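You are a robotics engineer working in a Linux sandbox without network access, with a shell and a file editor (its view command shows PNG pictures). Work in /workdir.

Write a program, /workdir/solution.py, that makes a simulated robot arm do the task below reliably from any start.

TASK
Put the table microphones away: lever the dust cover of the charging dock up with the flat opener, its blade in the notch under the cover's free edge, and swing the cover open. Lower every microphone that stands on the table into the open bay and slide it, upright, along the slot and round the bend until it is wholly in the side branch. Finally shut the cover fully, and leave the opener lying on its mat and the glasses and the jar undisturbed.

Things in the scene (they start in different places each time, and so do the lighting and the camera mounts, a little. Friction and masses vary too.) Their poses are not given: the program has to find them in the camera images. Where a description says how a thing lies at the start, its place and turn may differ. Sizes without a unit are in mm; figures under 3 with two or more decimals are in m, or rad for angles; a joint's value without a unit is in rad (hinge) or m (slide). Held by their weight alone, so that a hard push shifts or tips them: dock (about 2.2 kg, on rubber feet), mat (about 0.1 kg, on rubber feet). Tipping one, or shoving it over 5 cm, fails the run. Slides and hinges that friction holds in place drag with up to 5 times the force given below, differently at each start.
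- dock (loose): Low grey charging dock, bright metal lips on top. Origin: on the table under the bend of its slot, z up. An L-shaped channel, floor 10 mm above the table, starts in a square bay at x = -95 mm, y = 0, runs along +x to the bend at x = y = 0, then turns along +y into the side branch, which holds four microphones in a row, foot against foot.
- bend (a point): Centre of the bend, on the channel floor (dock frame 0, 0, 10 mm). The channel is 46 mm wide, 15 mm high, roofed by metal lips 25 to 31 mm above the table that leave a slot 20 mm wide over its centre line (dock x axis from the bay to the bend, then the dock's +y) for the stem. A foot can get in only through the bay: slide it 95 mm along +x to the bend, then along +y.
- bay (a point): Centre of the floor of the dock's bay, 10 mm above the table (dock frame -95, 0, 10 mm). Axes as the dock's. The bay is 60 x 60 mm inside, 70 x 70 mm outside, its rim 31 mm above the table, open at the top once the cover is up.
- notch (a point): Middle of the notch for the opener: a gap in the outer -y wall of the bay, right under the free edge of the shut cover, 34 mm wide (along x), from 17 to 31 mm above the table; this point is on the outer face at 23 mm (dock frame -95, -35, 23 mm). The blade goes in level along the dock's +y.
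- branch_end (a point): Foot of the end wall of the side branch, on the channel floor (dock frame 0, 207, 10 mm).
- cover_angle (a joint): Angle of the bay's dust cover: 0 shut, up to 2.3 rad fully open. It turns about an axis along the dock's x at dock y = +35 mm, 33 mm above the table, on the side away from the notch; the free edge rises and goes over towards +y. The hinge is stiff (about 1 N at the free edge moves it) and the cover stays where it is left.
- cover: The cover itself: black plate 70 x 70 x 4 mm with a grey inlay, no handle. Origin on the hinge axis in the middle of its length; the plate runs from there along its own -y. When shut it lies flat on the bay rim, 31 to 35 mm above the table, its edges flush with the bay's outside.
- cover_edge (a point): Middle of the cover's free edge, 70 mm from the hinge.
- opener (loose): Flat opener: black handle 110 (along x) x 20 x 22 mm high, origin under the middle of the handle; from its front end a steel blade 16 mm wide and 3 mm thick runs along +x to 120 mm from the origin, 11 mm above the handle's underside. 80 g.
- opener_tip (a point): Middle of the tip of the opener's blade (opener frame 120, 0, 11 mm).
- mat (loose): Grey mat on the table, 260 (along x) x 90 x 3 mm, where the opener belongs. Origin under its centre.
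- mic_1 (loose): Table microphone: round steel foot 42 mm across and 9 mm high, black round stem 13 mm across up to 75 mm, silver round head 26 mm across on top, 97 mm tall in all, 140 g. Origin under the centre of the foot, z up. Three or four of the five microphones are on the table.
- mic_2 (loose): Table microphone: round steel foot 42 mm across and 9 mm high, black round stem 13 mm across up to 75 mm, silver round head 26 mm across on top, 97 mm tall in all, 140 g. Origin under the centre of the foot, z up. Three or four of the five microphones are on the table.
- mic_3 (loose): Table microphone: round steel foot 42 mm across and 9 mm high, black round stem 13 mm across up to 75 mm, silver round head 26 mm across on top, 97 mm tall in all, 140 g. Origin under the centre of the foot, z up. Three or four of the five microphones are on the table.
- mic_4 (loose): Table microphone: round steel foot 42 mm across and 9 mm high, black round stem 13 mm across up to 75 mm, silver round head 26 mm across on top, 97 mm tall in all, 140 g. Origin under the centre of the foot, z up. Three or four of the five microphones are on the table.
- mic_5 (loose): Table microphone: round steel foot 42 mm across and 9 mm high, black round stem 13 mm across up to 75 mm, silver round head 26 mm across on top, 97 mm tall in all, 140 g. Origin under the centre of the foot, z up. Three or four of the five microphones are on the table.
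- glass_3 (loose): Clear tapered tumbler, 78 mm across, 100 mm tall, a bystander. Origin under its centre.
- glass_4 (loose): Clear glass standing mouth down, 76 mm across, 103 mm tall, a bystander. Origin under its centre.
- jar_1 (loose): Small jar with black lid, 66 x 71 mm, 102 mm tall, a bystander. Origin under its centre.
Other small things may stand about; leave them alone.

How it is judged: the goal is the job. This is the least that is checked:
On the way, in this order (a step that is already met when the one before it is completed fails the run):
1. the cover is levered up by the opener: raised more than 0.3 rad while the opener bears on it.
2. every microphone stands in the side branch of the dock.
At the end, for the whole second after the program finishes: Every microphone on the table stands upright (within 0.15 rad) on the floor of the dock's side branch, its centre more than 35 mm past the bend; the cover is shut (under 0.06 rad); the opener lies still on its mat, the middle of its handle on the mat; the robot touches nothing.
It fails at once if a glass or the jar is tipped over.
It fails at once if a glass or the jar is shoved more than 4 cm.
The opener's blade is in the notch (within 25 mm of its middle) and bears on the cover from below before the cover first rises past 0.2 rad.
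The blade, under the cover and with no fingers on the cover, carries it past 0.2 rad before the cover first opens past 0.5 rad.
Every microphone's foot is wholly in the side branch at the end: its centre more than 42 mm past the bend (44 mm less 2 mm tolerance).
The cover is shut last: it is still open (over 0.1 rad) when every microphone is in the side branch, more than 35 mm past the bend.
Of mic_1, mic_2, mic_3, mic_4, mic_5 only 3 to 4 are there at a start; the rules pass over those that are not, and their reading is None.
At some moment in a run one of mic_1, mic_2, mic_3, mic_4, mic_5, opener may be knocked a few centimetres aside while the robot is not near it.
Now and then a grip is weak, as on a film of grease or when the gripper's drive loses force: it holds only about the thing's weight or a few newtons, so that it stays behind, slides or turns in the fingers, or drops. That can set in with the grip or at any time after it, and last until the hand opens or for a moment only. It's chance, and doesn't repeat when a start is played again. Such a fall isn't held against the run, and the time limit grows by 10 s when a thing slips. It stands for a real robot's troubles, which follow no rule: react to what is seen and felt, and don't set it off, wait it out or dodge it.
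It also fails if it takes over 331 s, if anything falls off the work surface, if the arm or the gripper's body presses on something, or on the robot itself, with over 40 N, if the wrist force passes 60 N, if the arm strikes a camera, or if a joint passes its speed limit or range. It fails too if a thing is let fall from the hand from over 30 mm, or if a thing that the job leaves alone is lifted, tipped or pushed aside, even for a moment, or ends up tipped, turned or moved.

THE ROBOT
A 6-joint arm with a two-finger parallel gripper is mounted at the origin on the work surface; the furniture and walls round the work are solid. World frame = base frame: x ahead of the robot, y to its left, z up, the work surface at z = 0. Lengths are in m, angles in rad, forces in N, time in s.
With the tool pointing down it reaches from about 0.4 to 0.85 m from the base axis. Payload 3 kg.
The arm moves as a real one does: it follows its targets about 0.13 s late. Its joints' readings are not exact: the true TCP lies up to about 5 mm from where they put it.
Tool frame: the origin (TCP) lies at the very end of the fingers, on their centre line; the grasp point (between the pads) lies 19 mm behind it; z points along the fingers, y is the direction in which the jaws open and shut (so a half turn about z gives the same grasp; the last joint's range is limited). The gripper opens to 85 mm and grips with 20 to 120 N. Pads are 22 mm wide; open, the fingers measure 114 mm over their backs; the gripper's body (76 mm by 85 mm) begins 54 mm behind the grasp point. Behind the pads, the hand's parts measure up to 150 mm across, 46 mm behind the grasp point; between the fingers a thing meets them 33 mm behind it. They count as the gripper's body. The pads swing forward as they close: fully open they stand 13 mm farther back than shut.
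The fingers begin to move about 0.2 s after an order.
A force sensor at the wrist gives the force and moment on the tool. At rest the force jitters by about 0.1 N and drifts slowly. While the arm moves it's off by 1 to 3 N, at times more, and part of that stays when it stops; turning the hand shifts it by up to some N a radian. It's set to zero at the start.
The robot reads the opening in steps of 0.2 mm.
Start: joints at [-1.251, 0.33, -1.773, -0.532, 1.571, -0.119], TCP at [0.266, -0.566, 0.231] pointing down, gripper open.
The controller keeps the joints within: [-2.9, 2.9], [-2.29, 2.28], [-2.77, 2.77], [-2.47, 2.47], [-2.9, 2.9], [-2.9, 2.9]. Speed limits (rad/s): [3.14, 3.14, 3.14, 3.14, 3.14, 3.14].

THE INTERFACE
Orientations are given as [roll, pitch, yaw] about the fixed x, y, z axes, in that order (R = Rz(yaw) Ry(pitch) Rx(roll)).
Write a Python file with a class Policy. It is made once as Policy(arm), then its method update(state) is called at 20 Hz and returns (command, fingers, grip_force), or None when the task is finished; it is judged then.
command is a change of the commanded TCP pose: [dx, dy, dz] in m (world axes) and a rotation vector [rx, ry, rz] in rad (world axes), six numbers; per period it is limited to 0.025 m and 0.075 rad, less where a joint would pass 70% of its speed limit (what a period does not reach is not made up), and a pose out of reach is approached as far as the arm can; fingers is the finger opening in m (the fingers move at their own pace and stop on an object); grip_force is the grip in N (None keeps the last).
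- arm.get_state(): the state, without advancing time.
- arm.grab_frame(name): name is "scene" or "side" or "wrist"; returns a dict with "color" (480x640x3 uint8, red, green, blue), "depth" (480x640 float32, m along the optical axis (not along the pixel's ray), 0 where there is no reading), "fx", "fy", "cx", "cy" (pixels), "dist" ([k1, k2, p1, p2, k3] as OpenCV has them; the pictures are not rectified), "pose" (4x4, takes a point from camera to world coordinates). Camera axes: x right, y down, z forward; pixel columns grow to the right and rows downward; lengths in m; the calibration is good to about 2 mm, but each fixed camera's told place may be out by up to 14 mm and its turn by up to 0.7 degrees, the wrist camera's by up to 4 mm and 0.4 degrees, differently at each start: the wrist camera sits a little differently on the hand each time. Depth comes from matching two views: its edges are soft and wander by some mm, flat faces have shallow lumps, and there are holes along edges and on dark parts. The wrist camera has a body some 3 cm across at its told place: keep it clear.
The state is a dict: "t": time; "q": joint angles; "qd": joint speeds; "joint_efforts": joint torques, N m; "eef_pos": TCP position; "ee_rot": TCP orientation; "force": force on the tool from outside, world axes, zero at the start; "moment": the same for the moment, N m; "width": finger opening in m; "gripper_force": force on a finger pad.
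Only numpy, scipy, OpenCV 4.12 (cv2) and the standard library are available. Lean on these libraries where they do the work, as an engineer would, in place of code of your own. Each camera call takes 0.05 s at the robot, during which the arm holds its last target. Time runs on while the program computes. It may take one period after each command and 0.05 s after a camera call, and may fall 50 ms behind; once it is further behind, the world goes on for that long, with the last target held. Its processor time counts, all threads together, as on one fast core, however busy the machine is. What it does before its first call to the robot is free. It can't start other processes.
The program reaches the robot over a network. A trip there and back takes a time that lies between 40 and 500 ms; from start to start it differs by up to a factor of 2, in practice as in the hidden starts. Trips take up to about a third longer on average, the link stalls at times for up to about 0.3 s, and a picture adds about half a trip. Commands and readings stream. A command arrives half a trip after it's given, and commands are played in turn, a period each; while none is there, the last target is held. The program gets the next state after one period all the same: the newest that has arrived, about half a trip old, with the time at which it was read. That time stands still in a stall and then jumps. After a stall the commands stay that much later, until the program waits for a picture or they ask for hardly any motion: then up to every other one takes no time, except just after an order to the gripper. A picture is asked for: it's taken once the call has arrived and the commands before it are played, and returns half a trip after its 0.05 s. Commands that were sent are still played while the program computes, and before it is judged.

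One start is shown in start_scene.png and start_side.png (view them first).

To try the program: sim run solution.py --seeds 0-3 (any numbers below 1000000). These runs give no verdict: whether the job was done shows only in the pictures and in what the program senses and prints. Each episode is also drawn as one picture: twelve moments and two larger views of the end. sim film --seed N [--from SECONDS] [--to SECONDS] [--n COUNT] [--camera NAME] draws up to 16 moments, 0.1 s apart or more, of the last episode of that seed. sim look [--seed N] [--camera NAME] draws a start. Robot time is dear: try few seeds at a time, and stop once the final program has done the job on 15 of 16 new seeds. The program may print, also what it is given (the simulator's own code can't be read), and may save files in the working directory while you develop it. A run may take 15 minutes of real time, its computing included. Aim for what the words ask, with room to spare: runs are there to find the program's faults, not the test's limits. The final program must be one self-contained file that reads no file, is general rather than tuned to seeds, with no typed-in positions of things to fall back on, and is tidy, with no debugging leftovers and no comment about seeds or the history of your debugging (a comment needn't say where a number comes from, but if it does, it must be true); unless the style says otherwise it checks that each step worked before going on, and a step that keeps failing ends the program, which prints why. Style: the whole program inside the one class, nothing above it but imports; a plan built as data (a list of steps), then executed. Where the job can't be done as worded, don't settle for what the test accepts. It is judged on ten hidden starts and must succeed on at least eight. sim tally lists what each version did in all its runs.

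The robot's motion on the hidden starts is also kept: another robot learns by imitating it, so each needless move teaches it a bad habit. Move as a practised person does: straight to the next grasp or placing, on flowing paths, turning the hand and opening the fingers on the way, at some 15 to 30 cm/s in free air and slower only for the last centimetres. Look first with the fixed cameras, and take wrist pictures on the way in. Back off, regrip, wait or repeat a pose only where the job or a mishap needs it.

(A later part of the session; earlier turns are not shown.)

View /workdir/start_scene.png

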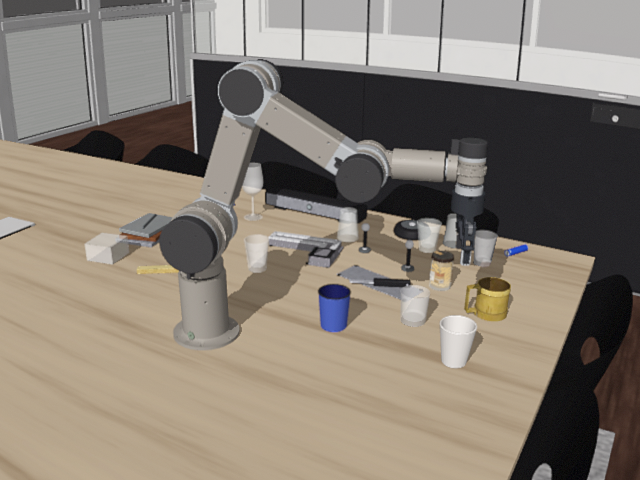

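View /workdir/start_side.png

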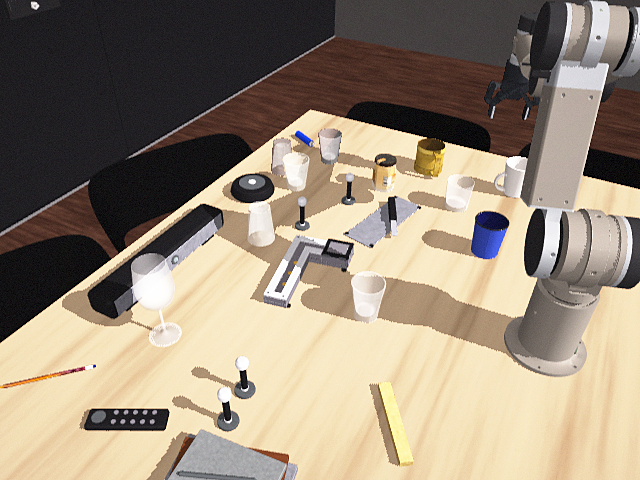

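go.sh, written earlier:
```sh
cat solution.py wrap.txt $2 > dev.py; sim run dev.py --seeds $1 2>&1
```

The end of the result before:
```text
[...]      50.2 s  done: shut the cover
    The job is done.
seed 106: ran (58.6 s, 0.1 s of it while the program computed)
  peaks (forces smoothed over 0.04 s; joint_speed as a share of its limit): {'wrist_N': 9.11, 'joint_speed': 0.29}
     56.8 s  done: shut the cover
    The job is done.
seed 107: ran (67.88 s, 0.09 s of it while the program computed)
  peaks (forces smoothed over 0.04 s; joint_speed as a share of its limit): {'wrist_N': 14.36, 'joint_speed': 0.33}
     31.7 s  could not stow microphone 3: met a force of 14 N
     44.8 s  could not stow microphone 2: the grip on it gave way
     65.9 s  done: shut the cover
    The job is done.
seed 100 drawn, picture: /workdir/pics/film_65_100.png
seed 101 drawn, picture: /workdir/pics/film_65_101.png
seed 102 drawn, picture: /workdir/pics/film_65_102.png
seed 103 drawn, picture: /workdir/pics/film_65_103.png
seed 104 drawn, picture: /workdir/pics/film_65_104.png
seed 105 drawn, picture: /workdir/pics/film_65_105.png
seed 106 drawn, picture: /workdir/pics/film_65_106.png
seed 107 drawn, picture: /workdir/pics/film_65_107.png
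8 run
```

```bash
cd /workdir && sed -n 1,650p solution.py
```

```bash
cd /workdir && sed -n 651,1300p solution.py
```

```bash
cd /workdir && cat go.sh wrap.txt tr.py show.py rep.py ed.py; ls pics | tail -20; sim tally | tail -30
```

```text
from collections import Counter
from types import SimpleNamespace

import cv2
import numpy as np
from scipy.optimize import least_squares, linear_sum_assignment
from scipy.spatial import ConvexHull
from scipy.spatial.transform import Rotation


class Policy:
    """Levers the dock's cover open, stows the microphones and shuts the cover.

    Lengths are in m and heights are counted from the table. A hand pose is
    [x, y, z, yaw, pitch]; at zero pitch the fingers point down, and the wrist
    camera sits on the side that yaw points to. A flat pose is [x, y, yaw].
    Steps are generators that yield one command a period and raise Mishap when
    their check fails; they start by looking, so they can simply be run again.
    """

    class Mishap(Exception):
        """A step did not do what it should."""

    PERIOD = 0.05
    ATTEMPTS = 6
    FAST, NEAR, SLIDE, CREEP = 0.28, 0.10, 0.10, 0.04     # speeds
    ACCELERATION = 0.7
    TURN_RADIUS = 0.20              # a radian of turn counts as this much path
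    WRIST_RANGE = 2.85              # of the last joint
    WRIST_OFFSET = 0.074            # from the arm's plane to the hand

    # Dock, in its own frame.
    BAY_X, FLOOR, RIM = -0.095, 0.010, 0.031
    HINGE_Y, HINGE_Z, COVER_LENGTH = 0.035, 0.033, 0.070
    NOTCH_Y, NOTCH_Z = -0.035, 0.024
    LEVER_RADIUS, OPEN_ANGLE, OPEN_ENOUGH = 0.056, 1.95, 1.65
    LAST_PLACE, PLACE_PITCH, IN_BRANCH = 0.1835, 0.0435, 0.046
    DOCK_OUTLINE = np.array([(-130, -35), (-60, -35), (-60, -28), (28, -28), (28, 212),
                             (-28, 212), (-28, 28), (-60, 28), (-60, 35), (-130, 35)]) / 1000
    LIPS_OUTLINE = np.array([(-60, -28), (28, -28), (28, 212), (-28, 212), (-28, 28), (-60, 28),
                             (-60, 10), (-10, 10), (-10, 197), (10, 197), (10, -10),
                             (-60, -10)]) / 1000

    # Opener and mat.
    OPENER_OUTLINE = np.array([(-55, -10), (55, -10), (55, -8), (120, -8), (120, 8), (55, 8),
                               (55, 10), (-55, 10)]) / 1000
    MAT_OUTLINE = np.array([(-130, -45), (130, -45), (130, 45), (-130, 45)]) / 1000
    HANDLE_END, TIP, HANDLE_TOP, BLADE_TOP, MAT_TOP = 0.055, 0.120, 0.022, 0.0125, 0.003
    BEVEL = 0.004                   # how far the blade is seen past the tip that bears
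    OPENER_HOLD = np.array([0.032, 0.0, 0.003])     # the TCP in the opener's frame
    HANDLE_WIDTH, OPENER_GRIP = 0.020, 110

    # Microphone.
    MIC_HEIGHT, HEAD_RADIUS, FOOT_RADIUS, FOOT_TOP = 0.097, 0.013, 0.021, 0.009
    MIC_HOLD = 0.070                # height of the TCP above the foot's underside
    MIC_GRIP, MOST_MICS = 45, 4

    # Hand, in the tool frame.
    PAD_EDGE, PAD_ROOT = 0.011, -0.0515     # x of the pads' side; z of their upper end when open
    PAD_GIVE = 0.0024               # a gripped thing reads this much narrower
    FULL_OPENING, OPENING = 0.085, 0.050
    LIGHT_GRIP = 20

    # Map of what stands on the table.
    MAP_CORNER, MAP_CELL, MAP_SHAPE = np.array([0.0, -0.8]), 0.005, (320, 220)

    def __init__(self, arm):
        cv2.setNumThreads(1)
        self.arm = arm
        self.state = None
        self.pose = None            # commanded hand pose, as the joints count it
        self.sag = 0.0              # how much lower the hand is than the joints say
        self.fingers, self.grip = self.FULL_OPENING, self.MIC_GRIP
        self.rays = {}
        self.told_mount = self.mount = None
        self.dock = self.mat = self.opener = None
        self.cover = 0.0
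        self.press = 0.016          # how far past shut the fingers aim, in rad
        self.dock_sure = False      # whether the wrist camera has seen it where it is now
        self.mics = []
        self.bystanders = None      # points on the things that are left alone
        self.held = None            # "opener", or one of self.mics
        self.held_width = 0.0
        self.on_side = False        # whether the opener lies with its blade on edge
        self.hold = None            # 4x4 pose of the held opener in the tool frame
        self.firm = True            # false once the held thing has moved in the fingers
        self.plan = [("survey the table", self._survey)]
        self.commands = self._execute()

    def update(self, state):
        self.state = state
        command = next(self.commands, None)
        return None if command is None else (command, self.fingers, self.grip)

    # ------------------------------------------------------------------ plan

    def _job(self):
        """The steps that follow the survey."""
        return [*self._opening(),
                *self._stowing(self.mics),
                ("look for microphones left over", self._check_mics),
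                ("shut the cover", self._shut_cover),
                ("look whether the opener is still on its mat", self._check_opener)]

    def _opening(self):
        return [("lever the cover open", self._open_cover),
                ("lay the opener on its mat", self._return_opener)]

    def _stowing(self, mics):
        """One step for each microphone, those nearest to the bay first."""
        bay = self._place(self.dock, [self.BAY_X, 0])
        mics = sorted(mics, key=lambda mic: np.linalg.norm(mic.top[:2] - bay))
        return [(f"stow microphone {mic.number}", self._stow, mic) for mic in mics]

    def _execute(self):
        """Runs the plan. A failed step is run again; a step may return steps to come next."""
        self.pose = np.r_[self.state["eef_pos"], self.state["ee_rot"][2], 0.0]
        attempts = Counter()
        while self.plan:
            name, step, *arguments = self.plan[0]
            attempts[name] += 1
            if attempts[name] > self.ATTEMPTS:
                print(f"Giving up: could not {name} in {self.ATTEMPTS} attempts.")
                return
            try:
                self.plan[:1] = (yield from step(*arguments)) or []
                print(f"{self.state['t']:5.1f} s  done: {name}")
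            except self.Mishap as mishap:
                print(f"{self.state['t']:5.1f} s  could not {name}: {mishap}")
        print("The job is done.")

    def _survey(self):
        """Calibrates the wrist camera and finds everything roughly with the side camera."""
        yield from self._wait(1)
        view = self._look("side")
        self.dock = self._find_dock(view)
        self.mat = self._find_mat(view)
        self.bystanders = self._find_bystanders(view)
        self.mics = []
        for top in self._spot_mics(view):
            self._add_mic(top)
        if not self.mics:
            raise self.Mishap("no microphone is in sight")
        handle = self._spot_handle(view)
        self.opener = self.mat.copy() if handle is None else handle
        self.opener[2] = self._along(self.opener[2], self.dock[2] + np.pi / 2)
        self._calibrate_wrist()
        return self._job()

    # ------------------------------------------------------ steps: the opener

    def _locate_opener(self):
        """Looks at the opener from above, from higher up if need be; returns its 4x4 pose."""
        self.fingers = self.OPENING + 0.01
        for back, height in ((0.010, 0.14), (0.05, 0.24)):
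            above = self._place(self.opener, [-back, 0])
            yaw = self._reachable(self.opener[2], above)
            yield from self._travel([*above, height, yaw, 0])
            view = self._look()
            self._refine_mat(view)
            self._track_mics(view)
            if self.dock_sure:
                self._measure_cover(view)
            opener = self._find_opener(view)
            if opener is not None:
                self.opener = self._flat(opener)
                return opener
        raise self.Mishap("the opener is not to be seen")

    def _grip_opener(self, opener):
        """Grips the handle: near the blade and with the camera over it, where there is room."""
        self.fingers = self.OPENING - 0.005
        grasps = []
        for along in (self.OPENER_HOLD[0], 0.010, -0.012, -0.034):
            point = self._apply(opener, [along, 0, self.OPENER_HOLD[2]])
            for way in (1, -1):
                yaw = self.opener[2] + np.pi * (way < 0)
                reached = self._reachable(yaw, point)
                if abs(self._wrap(reached - yaw)) < 0.25:
                    grasps.append(np.r_[point, reached, -way * np.arcsin(opener[2, 0])])
        grasp = grasps[self._crowding(grasps, "opener").argmin()]
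        above = grasp + [0, 0, 0.035, 0, 0]
        if abs(grasp[3] - self.pose[3]) > 1:
            yield from self._travel(above, then=[(grasp, self.NEAR)])
        else:
            yield from self._move([(above, self.FAST), (grasp, self.NEAR)])
        width = self.HANDLE_TOP if self.on_side else self.HANDLE_WIDTH
        yield from self._close("opener", width, self.OPENER_GRIP)
        turned = np.r_[grasp[:3], self._along(self.opener[2], grasp[3]), grasp[4]]
        self.hold = np.linalg.inv(self._matrix(turned)) @ opener
        yield from self._draw_blade_out()

    def _draw_blade_out(self):
        """Draws the held opener back if its blade is over the bay."""
        tip = self._apply(self._matrix(self._here()) @ self.hold, [self.TIP, 0, 0])
        x, y, _ = self._local(self.dock, tip)
        if abs(x - self.BAY_X) < 0.035 and self.NOTCH_Y - 0.005 < y < 0.08:
            back = self._place([0, 0, self.dock[2]], [0, self.NOTCH_Y - 0.02 - y, 0.004, 0, 0])
            yield from self._move([(self._here() + back, self.NEAR)], guard=self._keep_hold)

    def _open_cover(self):
        """Puts the blade into the notch and carries the cover round its hinge."""
        def blade(y, z):
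            opener = self._frame(self._place(self.dock, [self.BAY_X, y, z]),
                                 self.dock[2] + np.pi / 2, 0, [self.TIP, 0, self.BLADE_TOP])
            return self._pose(opener @ np.linalg.inv(self.hold))

        if self.held is not None:
            yield from self._lay_opener()
        opener = yield from self._locate_opener()
        if self.cover >= self.OPEN_ENOUGH:
            return
        if self.on_side and self.cover < 0.25:
            raise self.Mishap("the opener lies on its side, and its blade will not enter the notch")
        yield from self._grip_opener(opener)
        if self.hold[0, 0] < 0 or abs(self.hold[0, 3] + self.OPENER_HOLD[0]) > 0.005:
            raise self.Mishap("the opener needs another grip")
        for ahead in (-0.006, 0.04):
            yield from self._travel(blade(self.NOTCH_Y + ahead, 0.125), lift=0.025,
                                    guard=self._keep_hold)
            view, guess = self._look(), self.dock.copy()
            self._refine_dock(view)
            if self.dock_sure:
                break
        else:
            raise self.Mishap("the wrist camera does not see the dock")
        self._correct_survey(self.dock[:2] - guess[:2])
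        self._measure_blade(view)
        if self._grip_weak():
            self.firm = False
            raise self.Mishap("the grip on the opener gave way")
        level = self.NOTCH_Z + (0.012 if self.on_side else 0.0015)
        path = [(blade(self.NOTCH_Y - 0.014, level + 0.025), self.FAST),
                (blade(self.NOTCH_Y - 0.014, level), self.NEAR),
                (blade(self.HINGE_Y - self.LEVER_RADIUS, level), self.CREEP)]
        for angle in np.linspace(0.1 * self.on_side, self.OPEN_ANGLE, 14):
            path.append((blade(*self._on_cover(angle, self.LEVER_RADIUS, -0.002)),
                         self.CREEP if angle < 0.35 else self.NEAR))
        shut = self.cover < 0.05
        try:
            yield from self._move(path, blend=0.006, guard=self._levering(path[2][0], shut))
        except self.Mishap:
            self.firm, self.cover = False, max(self.cover, 0.3)
            if self.held is not None:
                yield from self._draw_blade_out()
            raise
        yield from self._wait(3)
        view = self._look()
        self._refine_dock(view)
        self._measure_cover(view)
        self._keep_hold()
        self._measure_blade(view)
        if self.cover < self.OPEN_ENOUGH:
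            self.firm = False
            yield from self._draw_blade_out()
            raise self.Mishap(f"the cover only opened to {self.cover:.2f} rad")

    def _levering(self, inserted, shut):
        """A guard that also wants to feel a cover that was shut weigh on the rising blade."""
        careful, rest = self._careful(20), self.state["moment"].copy()
        hinge = self._place([0, 0, self.dock[2]], [1, 0, 0])
        entered, idle = False, set()

        def guard():
            nonlocal entered
            careful()
            rise = self.state["eef_pos"][2] - self.sag - inserted[2]
            entered |= rise < 0.004
            if shut and entered and rise > 0.011 and (rest - self.state["moment"]) @ hinge < 0.06:
                idle.add(self.state["t"])
            else:
                idle.clear()
            if len(idle) > 2:
                raise self.Mishap("the blade does not bear on the cover")
        return guard

    def _return_opener(self):
        """Lays the opener on its mat, fetching it first if it is neither held nor there."""
        if self.held is None:
            opener = yield from self._locate_opener()
            if self._on_mat(self.opener):
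                return
            yield from self._grip_opener(opener)
        yield from self._lay_opener()
        opener = self._find_opener(self._look())
        if opener is None or not self._on_mat(self._flat(opener)):
            raise self.Mishap("the opener is not seen lying on the mat")

    def _lay_opener(self):
        """Lays the held opener along its mat, as near the middle as the hand has room."""
        yaw = self._along(self.mat[2], self.dock[2] + np.pi / 2)
        middle = [(self.TIP - self.HANDLE_END) / 2, 0, -0.0015]
        spots = [self._frame(self._place(self.mat, [x, y, self.MAT_TOP]), yaw, 0, middle)
                 for x, y in ((0, 0), (0.025, 0), (-0.025, 0), (0, 0.015), (0, -0.015))]
        if self.firm:
            downs = [self._pose(spot @ np.linalg.inv(self.hold)) for spot in spots]
            best = self._crowding(downs, "opener").argmin()
            spot, down = spots[best], downs[best]
            self.grip = self.MIC_GRIP
            yield from self._travel(down + [0, 0, 0.025, 0, 0], then=[(down, self.NEAR)],
                                    guard=self._keep_hold)
        else:
            spot = spots[0]
            yield from self._lay_tilted(spot)
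        self.opener = self._flat(spot)
        yield from self._release()

    def _lay_tilted(self, spot):
        """Sets the low end of a tilted opener down first and lets it turn level in the fingers."""
        point = self._apply(spot, self.OPENER_HOLD)
        yaw = self._reachable(self._along(self._flat(spot)[2], self.pose[3]), point)
        yield from self._travel([*point[:2], 0.13, yaw, 0], guard=self._keep_hold)
        self._measure_blade(self._look())
< truncated lines 314-353 >
... self._opening()
            raise self.Mishap("the cover has to be opened again")
        if not (yield from self._locate_mic(mic)):
            if not mic.seen and len(self.mics) == self.MOST_MICS:
                print(f"Microphone {mic.number} was a false sighting.")
                self.mics = [other for other in self.mics if other is not mic]
                return
            raise self.Mishap("it is not to be seen standing; it may have fallen over")
        yield from self._grip_mic(mic)
        if self._in_channel(mic.top):
            start, foot = yield from self._lift_in_channel(mic)
        else:
            start, foot = None, (yield from self._carry_to_bay(mic))
        yield from self._slide(mic, foot, start)

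    def _lift_in_channel(self, mic):
        """Lifts the foot off the channel's floor, on which it would jam.

        Returns how far past the bend it stands, and where it is under the hand.
        """
        x, y, _ = self._local(self.dock, mic.top)
        height = self.state["eef_pos"][2] - self.sag
        raised = self._here()
        raised[2] = height + 0.003
        yield from self._move([(raised, self.CREEP)])
        yield from self._wait(5)
        return x if x < -min(abs(y), 0.02) else y, np.array([0, 0, self.FLOOR - height])

    def _locate_mic(self, mic):
        """Looks for the microphone from above, from higher up if need be; True if it is seen."""
        self.fingers = self.OPENING
        for back, height in ((0.018, 0.042), (0.06, 0.13)):
            yaw = self._free_yaw(mic, mic.top)
            above = self._place(np.r_[mic.top[:2], yaw], [-back, 0])
            yield from self._travel([*above, mic.top[2] + height, yaw, 0], lift=0.02)
            view = self._look()
            if self._over_dock(mic.top, 0.03):
                self._refine_dock(view)
            if mic.number in self._track_mics(view):
                return True
        strays = self._spot_strays()
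        if strays:
            mic.top = strays[0]
            raise self.Mishap("it stands somewhere else")
        return False

    def _spot_strays(self):
        """Tops of microphones that the side camera sees where none is known to stand."""
        return [top for top in self._spot_mics(self._look("side")) if not self._over_dock(top, 0.04)
                and all(np.linalg.norm(top - mic.top) > 0.04 for mic in self.mics)]

    def _grip_mic(self, mic):
        """Comes down round the head and grips it."""
        grasp = np.r_[mic.top - [0, 0, self.MIC_HEIGHT - self.MIC_HOLD],
                      self._free_yaw(mic, mic.top), 0]
        yield from self._move([(grasp + [0, 0, 0.040, 0, 0], self.FAST), (grasp, self.NEAR)],
                              blend=0.012)
        yield from self._close(mic, 2 * self.HEAD_RADIUS, self.MIC_GRIP)

    def _mic_pose(self, foot, x, y, z, turn=0.0):
        """The hand pose that puts the held foot at a point of the dock's frame."""
        point = self._place(self.dock, [x, y, z])
        yaw = self._reachable(self.dock[2] + np.pi / 2 + turn, point)
        return np.r_[point - self._place([0, 0, yaw], foot), yaw, 0]

    def _carry_to_bay(self, mic):
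        """Holds the microphone over the bay and measures where its foot is under the hand.

        One that has moved in the fingers is set down, to be gripped afresh.
        """
        origin, foot = self._here(), np.array([0, 0, -self.MIC_HOLD])
        yield from self._travel(self._mic_pose(foot, self.BAY_X, 0, self.RIM + 0.022), lift=0.025,
                                guard=self._keep_hold)
        yield from self._wait(2)
        view = self._look()
        self._keep_hold()
        self._refine_dock(view)
        self._measure_cover(view)
        seen = self._measure_foot(view)
        if seen is None or self.cover < self.OPEN_ENOUGH:
            self.grip = self.LIGHT_GRIP
            yield from self._travel(origin + [0, 0, 0.03, 0, 0], guard=self._keep_hold,
                                    then=[(origin + [0, 0, 0.004, 0, 0], self.CREEP)])
            yield from self._release()
            raise self.Mishap("its foot is not under the hand" if seen is None
                              else "the cover is in the way")
        if self._grip_weak() or np.abs(seen - foot).max() > 0.005:
            down = self._mic_pose(seen, self.BAY_X, 0, self.FLOOR + 0.003)
            self.grip = self.LIGHT_GRIP
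            yield from self._move([(down + [0, 0, 0.03, 0, 0], self.NEAR), (down, 0.06)], blend=0.008)
            yield from self._release()
            mic.top = self._place(self.dock, [self.BAY_X, 0, self.FLOOR + self.MIC_HEIGHT])
            raise self.Mishap("the grip on it gave way")
        return seen

    def _slide(self, mic, foot, start):
        """Slides the held foot to its place in the branch, lets go and checks it there.

        `start` is how far past the bend the foot stands, or None if it hangs over the bay.
        """
        place = min([self.LAST_PLACE] + [self._local(self.dock, other.top)[1] - self.PLACE_PITCH
                                         for other in self.mics if other.stowed])
        place = max(place, self.IN_BRANCH + 0.004)
        top = self._place(self.dock, [0, place, self.FLOOR + self.MIC_HEIGHT])
        turn = self._wrap(self._free_yaw(mic, top) - self.dock[2] - np.pi / 2)
        route = [(self.BAY_X, 0, self.NEAR), (-0.055, 0, 0.06), (0, 0, self.SLIDE),
                 (0.025, 0, self.SLIDE), (place - 0.015, turn, self.SLIDE)]
        if start is not None:
            route = [(start, self._wrap(self.pose[3] - self.dock[2] - np.pi / 2), self.CREEP),
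                     *(leg for leg in route if leg[0] > start)]
        path = [(self._mic_pose(foot, min(way, 0), max(way, 0), self.FLOOR + 0.0025, angle), speed)
                for way, angle, speed in route]
        path.append((self._mic_pose(foot, 0, place, self.FLOOR + 0.0005, turn), 0.06))
        try:
            yield from self._move(path, blend=0.008, guard=self._careful(12))
        except self.Mishap:
            mic.top, self.dock_sure = np.r_[self.state["eef_pos"][:2], top[2]], False
            yield from self._release()
            raise
        mic.top = top
        yield from self._release()
        view = self._look()
        self._refine_dock(view)
        if mic.number not in self._track_mics(view):
            raise self.Mishap("it is not seen in the branch")
        reached = self._local(self.dock, mic.top)[1]
        if not self._in_channel(mic.top) or reached < max(place - 0.004, self.IN_BRANCH):
            raise self.Mishap("it stopped short of its place")
        mic.stowed = True

    def _check_mics(self):
        """Looks over the table once more for a microphone that was missed."""
        yield from self._wait(1)
        if len(self.mics) < self.MOST_MICS:
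            for top in self._spot_strays()[:self.MOST_MICS - len(self.mics)]:
                self._add_mic(top)
        return self._stowing([mic for mic in self.mics if not mic.stowed])

    # ------------------------------------------------------- steps: the cover

    def _shut_cover(self):
        """Pushes the cover over from behind with the shut fingers and presses it home."""
        def finger(angle, clear=0.0):
            y, z = self._on_cover(angle, self.LEVER_RADIUS, 0.002)
            if angle > np.pi / 2:
                y, z = self._on_cover(angle, self.COVER_LENGTH, 0.002)
                z -= self.COVER_LENGTH - self.LEVER_RADIUS
            point = self._place(self.dock, [self.BAY_X + 0.012, y + self.PAD_EDGE + clear, z])
            return np.r_[point, self._reachable(self.dock[2] + np.pi / 2, point), 0]

        behind = finger(self.cover + 0.15 * (self.cover < np.pi / 2), 0.012)
        path = [(behind, self.NEAR)]
        path += [(finger(angle), self.CREEP if angle < 0.2 else self.NEAR)
                 for angle in np.linspace(self.cover, -self.press, 14)]
        yield from self._travel(behind + [0, 0, 0.035, 0, 0], lift=0.04, then=path, fingers=0.0)
        yield from self._wait(6)
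        yield from self._move([(self._here() + [0, 0, 0.09, 0, 0], self.FAST)])
        if not self._measure_cover(self._look()):
            raise self.Mishap("the cover is not in sight")
        if self.cover > 0.022:
            self.press += 0.006
            raise self.Mishap(f"the cover is still open by {self.cover:.3f} rad")

    # ---------------------------------------------------------------- motion

    def _here(self):
        """The commanded hand pose, its height counted from the table."""
        return self.pose - [0, 0, self.sag, 0, 0]

    def _wait(self, periods):
        for _ in range(periods):
            yield np.zeros(6)

    def _move(self, path, blend=0.025, guard=None, on_the_way=None):
        """Flows through (pose, speed) waypoints with rounded corners, from rest to rest.

        `guard` is called each period; `on_the_way` too, with the pose reached.
        """
        scale = np.array([1, 1, 1, self.TURN_RADIUS, self.TURN_RADIUS])
        knots, speeds = [self._here() * scale], []
        for pose, speed in path:
            if np.linalg.norm(pose * scale - knots[-1]) > 1e-4:
                knots.append(pose * scale)
                speeds.append(speed)
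        if not speeds:
            return
        legs = np.diff(knots, axis=0)
        lengths = np.linalg.norm(legs, axis=1)
        cuts = np.r_[0, np.minimum(blend, np.minimum(lengths[:-1], lengths[1:]) / 2), 0]
        points, limits = [knots[0]], [0.0]
        for i, (leg, length, speed) in enumerate(zip(legs, lengths, speeds)):
            leave, corner = knots[i + 1] - leg / length * cuts[i + 1], knots[i + 1]
            straight = np.linalg.norm(leave - points[-1])
            if straight > 1e-6:
                count = int(straight / 0.002) + 2
                points.extend(np.linspace(points[-1], leave, count + 1)[1:])
                limits.extend([speed] * count)
            if i + 1 < len(legs):
                onward = legs[i + 1] / lengths[i + 1]
                bend = np.linalg.norm(onward - leg / length) + 1e-6
                limit = np.sqrt(self.ACCELERATION * cuts[i + 1] / bend)
                for u in np.linspace(0, 1, 9)[1:]:
                    points.append((1 - u) ** 2 * leave + 2 * u * (1 - u) * corner
                                  + u ** 2 * (corner + onward * cuts[i + 1]))
                    limits.append(min(limit, speed if u <= 0.5 else speeds[i + 1]))
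        limits[-1] = 0.0
        points, squares = np.array(points), np.square(limits)
        steps = np.linalg.norm(np.diff(points, axis=0), axis=1)
        gain = 2 * self.ACCELERATION * np.r_[0, np.cumsum(steps)]
        squares = np.minimum.accumulate(squares - gain) + gain
        squares = np.minimum.accumulate((squares + gain)[::-1])[::-1] - gain
        pace = np.sqrt(np.maximum(squares, 1e-8))
        times = np.r_[0, np.cumsum(2 * steps / (pace[:-1] + pace[1:]))]
        ticks = np.linspace(0, times[-1], int(times[-1] / self.PERIOD) + 2)[1:]
        poses = np.column_stack([np.interp(ticks, times, axis) for axis in points.T]) / scale
        for pose in poses:
            if guard:
                guard()
            if on_the_way:
                on_the_way(pose)
            pose = pose + [0, 0, self.sag, 0, 0]
            turn = self._matrix(pose)[:3, :3] @ self._matrix(self.pose)[:3, :3].T
            command = np.r_[pose[:3] - self.pose[:3], Rotation.from_matrix(turn).as_rotvec()]
            self.pose = pose
            yield command

    def _travel(self, goal, lift=0.0, then=(), guard=None, fingers=None):
        """Goes straight to `goal`, arching over what is in the way, and on through `then`."""
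        start, goal = self._here(), np.array(goal, float)
        shares = np.linspace(0, 1, int(np.linalg.norm(goal[:2] - start[:2]) / 0.01) + 5)
        line = start + np.outer(shares, goal - start)
        heights = self._height_map(0.015, self.held, unsure=0.02)
        needed = line[:, 2] + self._intrusion(line, heights, self._hand_points(self.held)) + 0.016
        needed[0] = max(needed[0], start[2] + lift)
        needed[-1] = max(needed[-1], goal[2])
        line[:, 2] = needed
        hull = ConvexHull(np.r_[np.c_[shares, needed], [[0, -9], [1, -9]]])
        arch = line[sorted(i for i in hull.vertices if i < len(line))]
        path = [(pose, self.FAST) for pose in (*arch, goal)]

        def set_fingers(pose):
            if fingers is not None and pose[2] > arch[0, 2] - 0.01:
                self.fingers = fingers

        yield from self._move(path + list(then), guard=guard, on_the_way=set_fingers)

    def _close(self, thing, width, force):
        """Shuts the fingers and checks that they have met something this wide."""
        self.fingers, self.grip = 0.0, force
        widths = []
        for _ in range(60):
            yield from self._wait(1)
            now, self.held_width = self.state["t"], self.state["width"]
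            earlier = [w for t, w in widths if t <= now - 0.08]
            if earlier and earlier[-1] < min(self.held_width + 0.0005, width + 0.008):
                break
            widths.append((now, self.held_width))
        if not -0.003 < self.held_width - (width - self.PAD_GIVE) < 0.004:
            yield from self._release()
            raise self.Mishap(f"the fingers closed to {self.held_width * 1000:.0f} mm")
        self.held, self.firm = thing, True

    def _release(self):
        """Opens the fingers and waits until they are off the thing."""
        self.fingers, self.held = self.OPENING, None
        yield from self._wait(7)

    def _keep_hold(self):
        """A guard that notes a grip giving way, and where the thing was lost if it is gone."""
        if self.state["width"] < 0.006:
            if self.held == "opener":
                yaw = self.state["ee_rot"][2]
                tool = self._matrix(np.r_[self.state["eef_pos"], yaw, 0])
                self.opener = self._flat(tool @ self.hold)
            else:
                self.held.top = np.r_[self.state["eef_pos"][:2], self.MIC_HEIGHT]
            self.held = None
            raise self.Mishap("it slipped out of the fingers")
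        if self.state["width"] < self.held_width - 0.0025:
            self.firm = False

    def _grip_weak(self):
        return not self.firm or self.state["gripper_force"] < 0.5 * self.grip

    def _careful(self, limit):
        """A guard against losing the load and against a force over `limit`."""
        rest = self.state["force"].copy()

        def guard():
            self._keep_hold()
            force = np.linalg.norm(self.state["force"] - rest)
            if force > limit:
                raise self.Mishap(f"met a force of {force:.0f} N")
        return guard

    def _reachable(self, yaw, point):
        """The hand's yaw at `point` nearest to `yaw` within the last joint's range."""
        middle = np.arctan2(point[1], point[0]) - np.arcsin(self.WRIST_OFFSET / np.hypot(*point[:2]))
```

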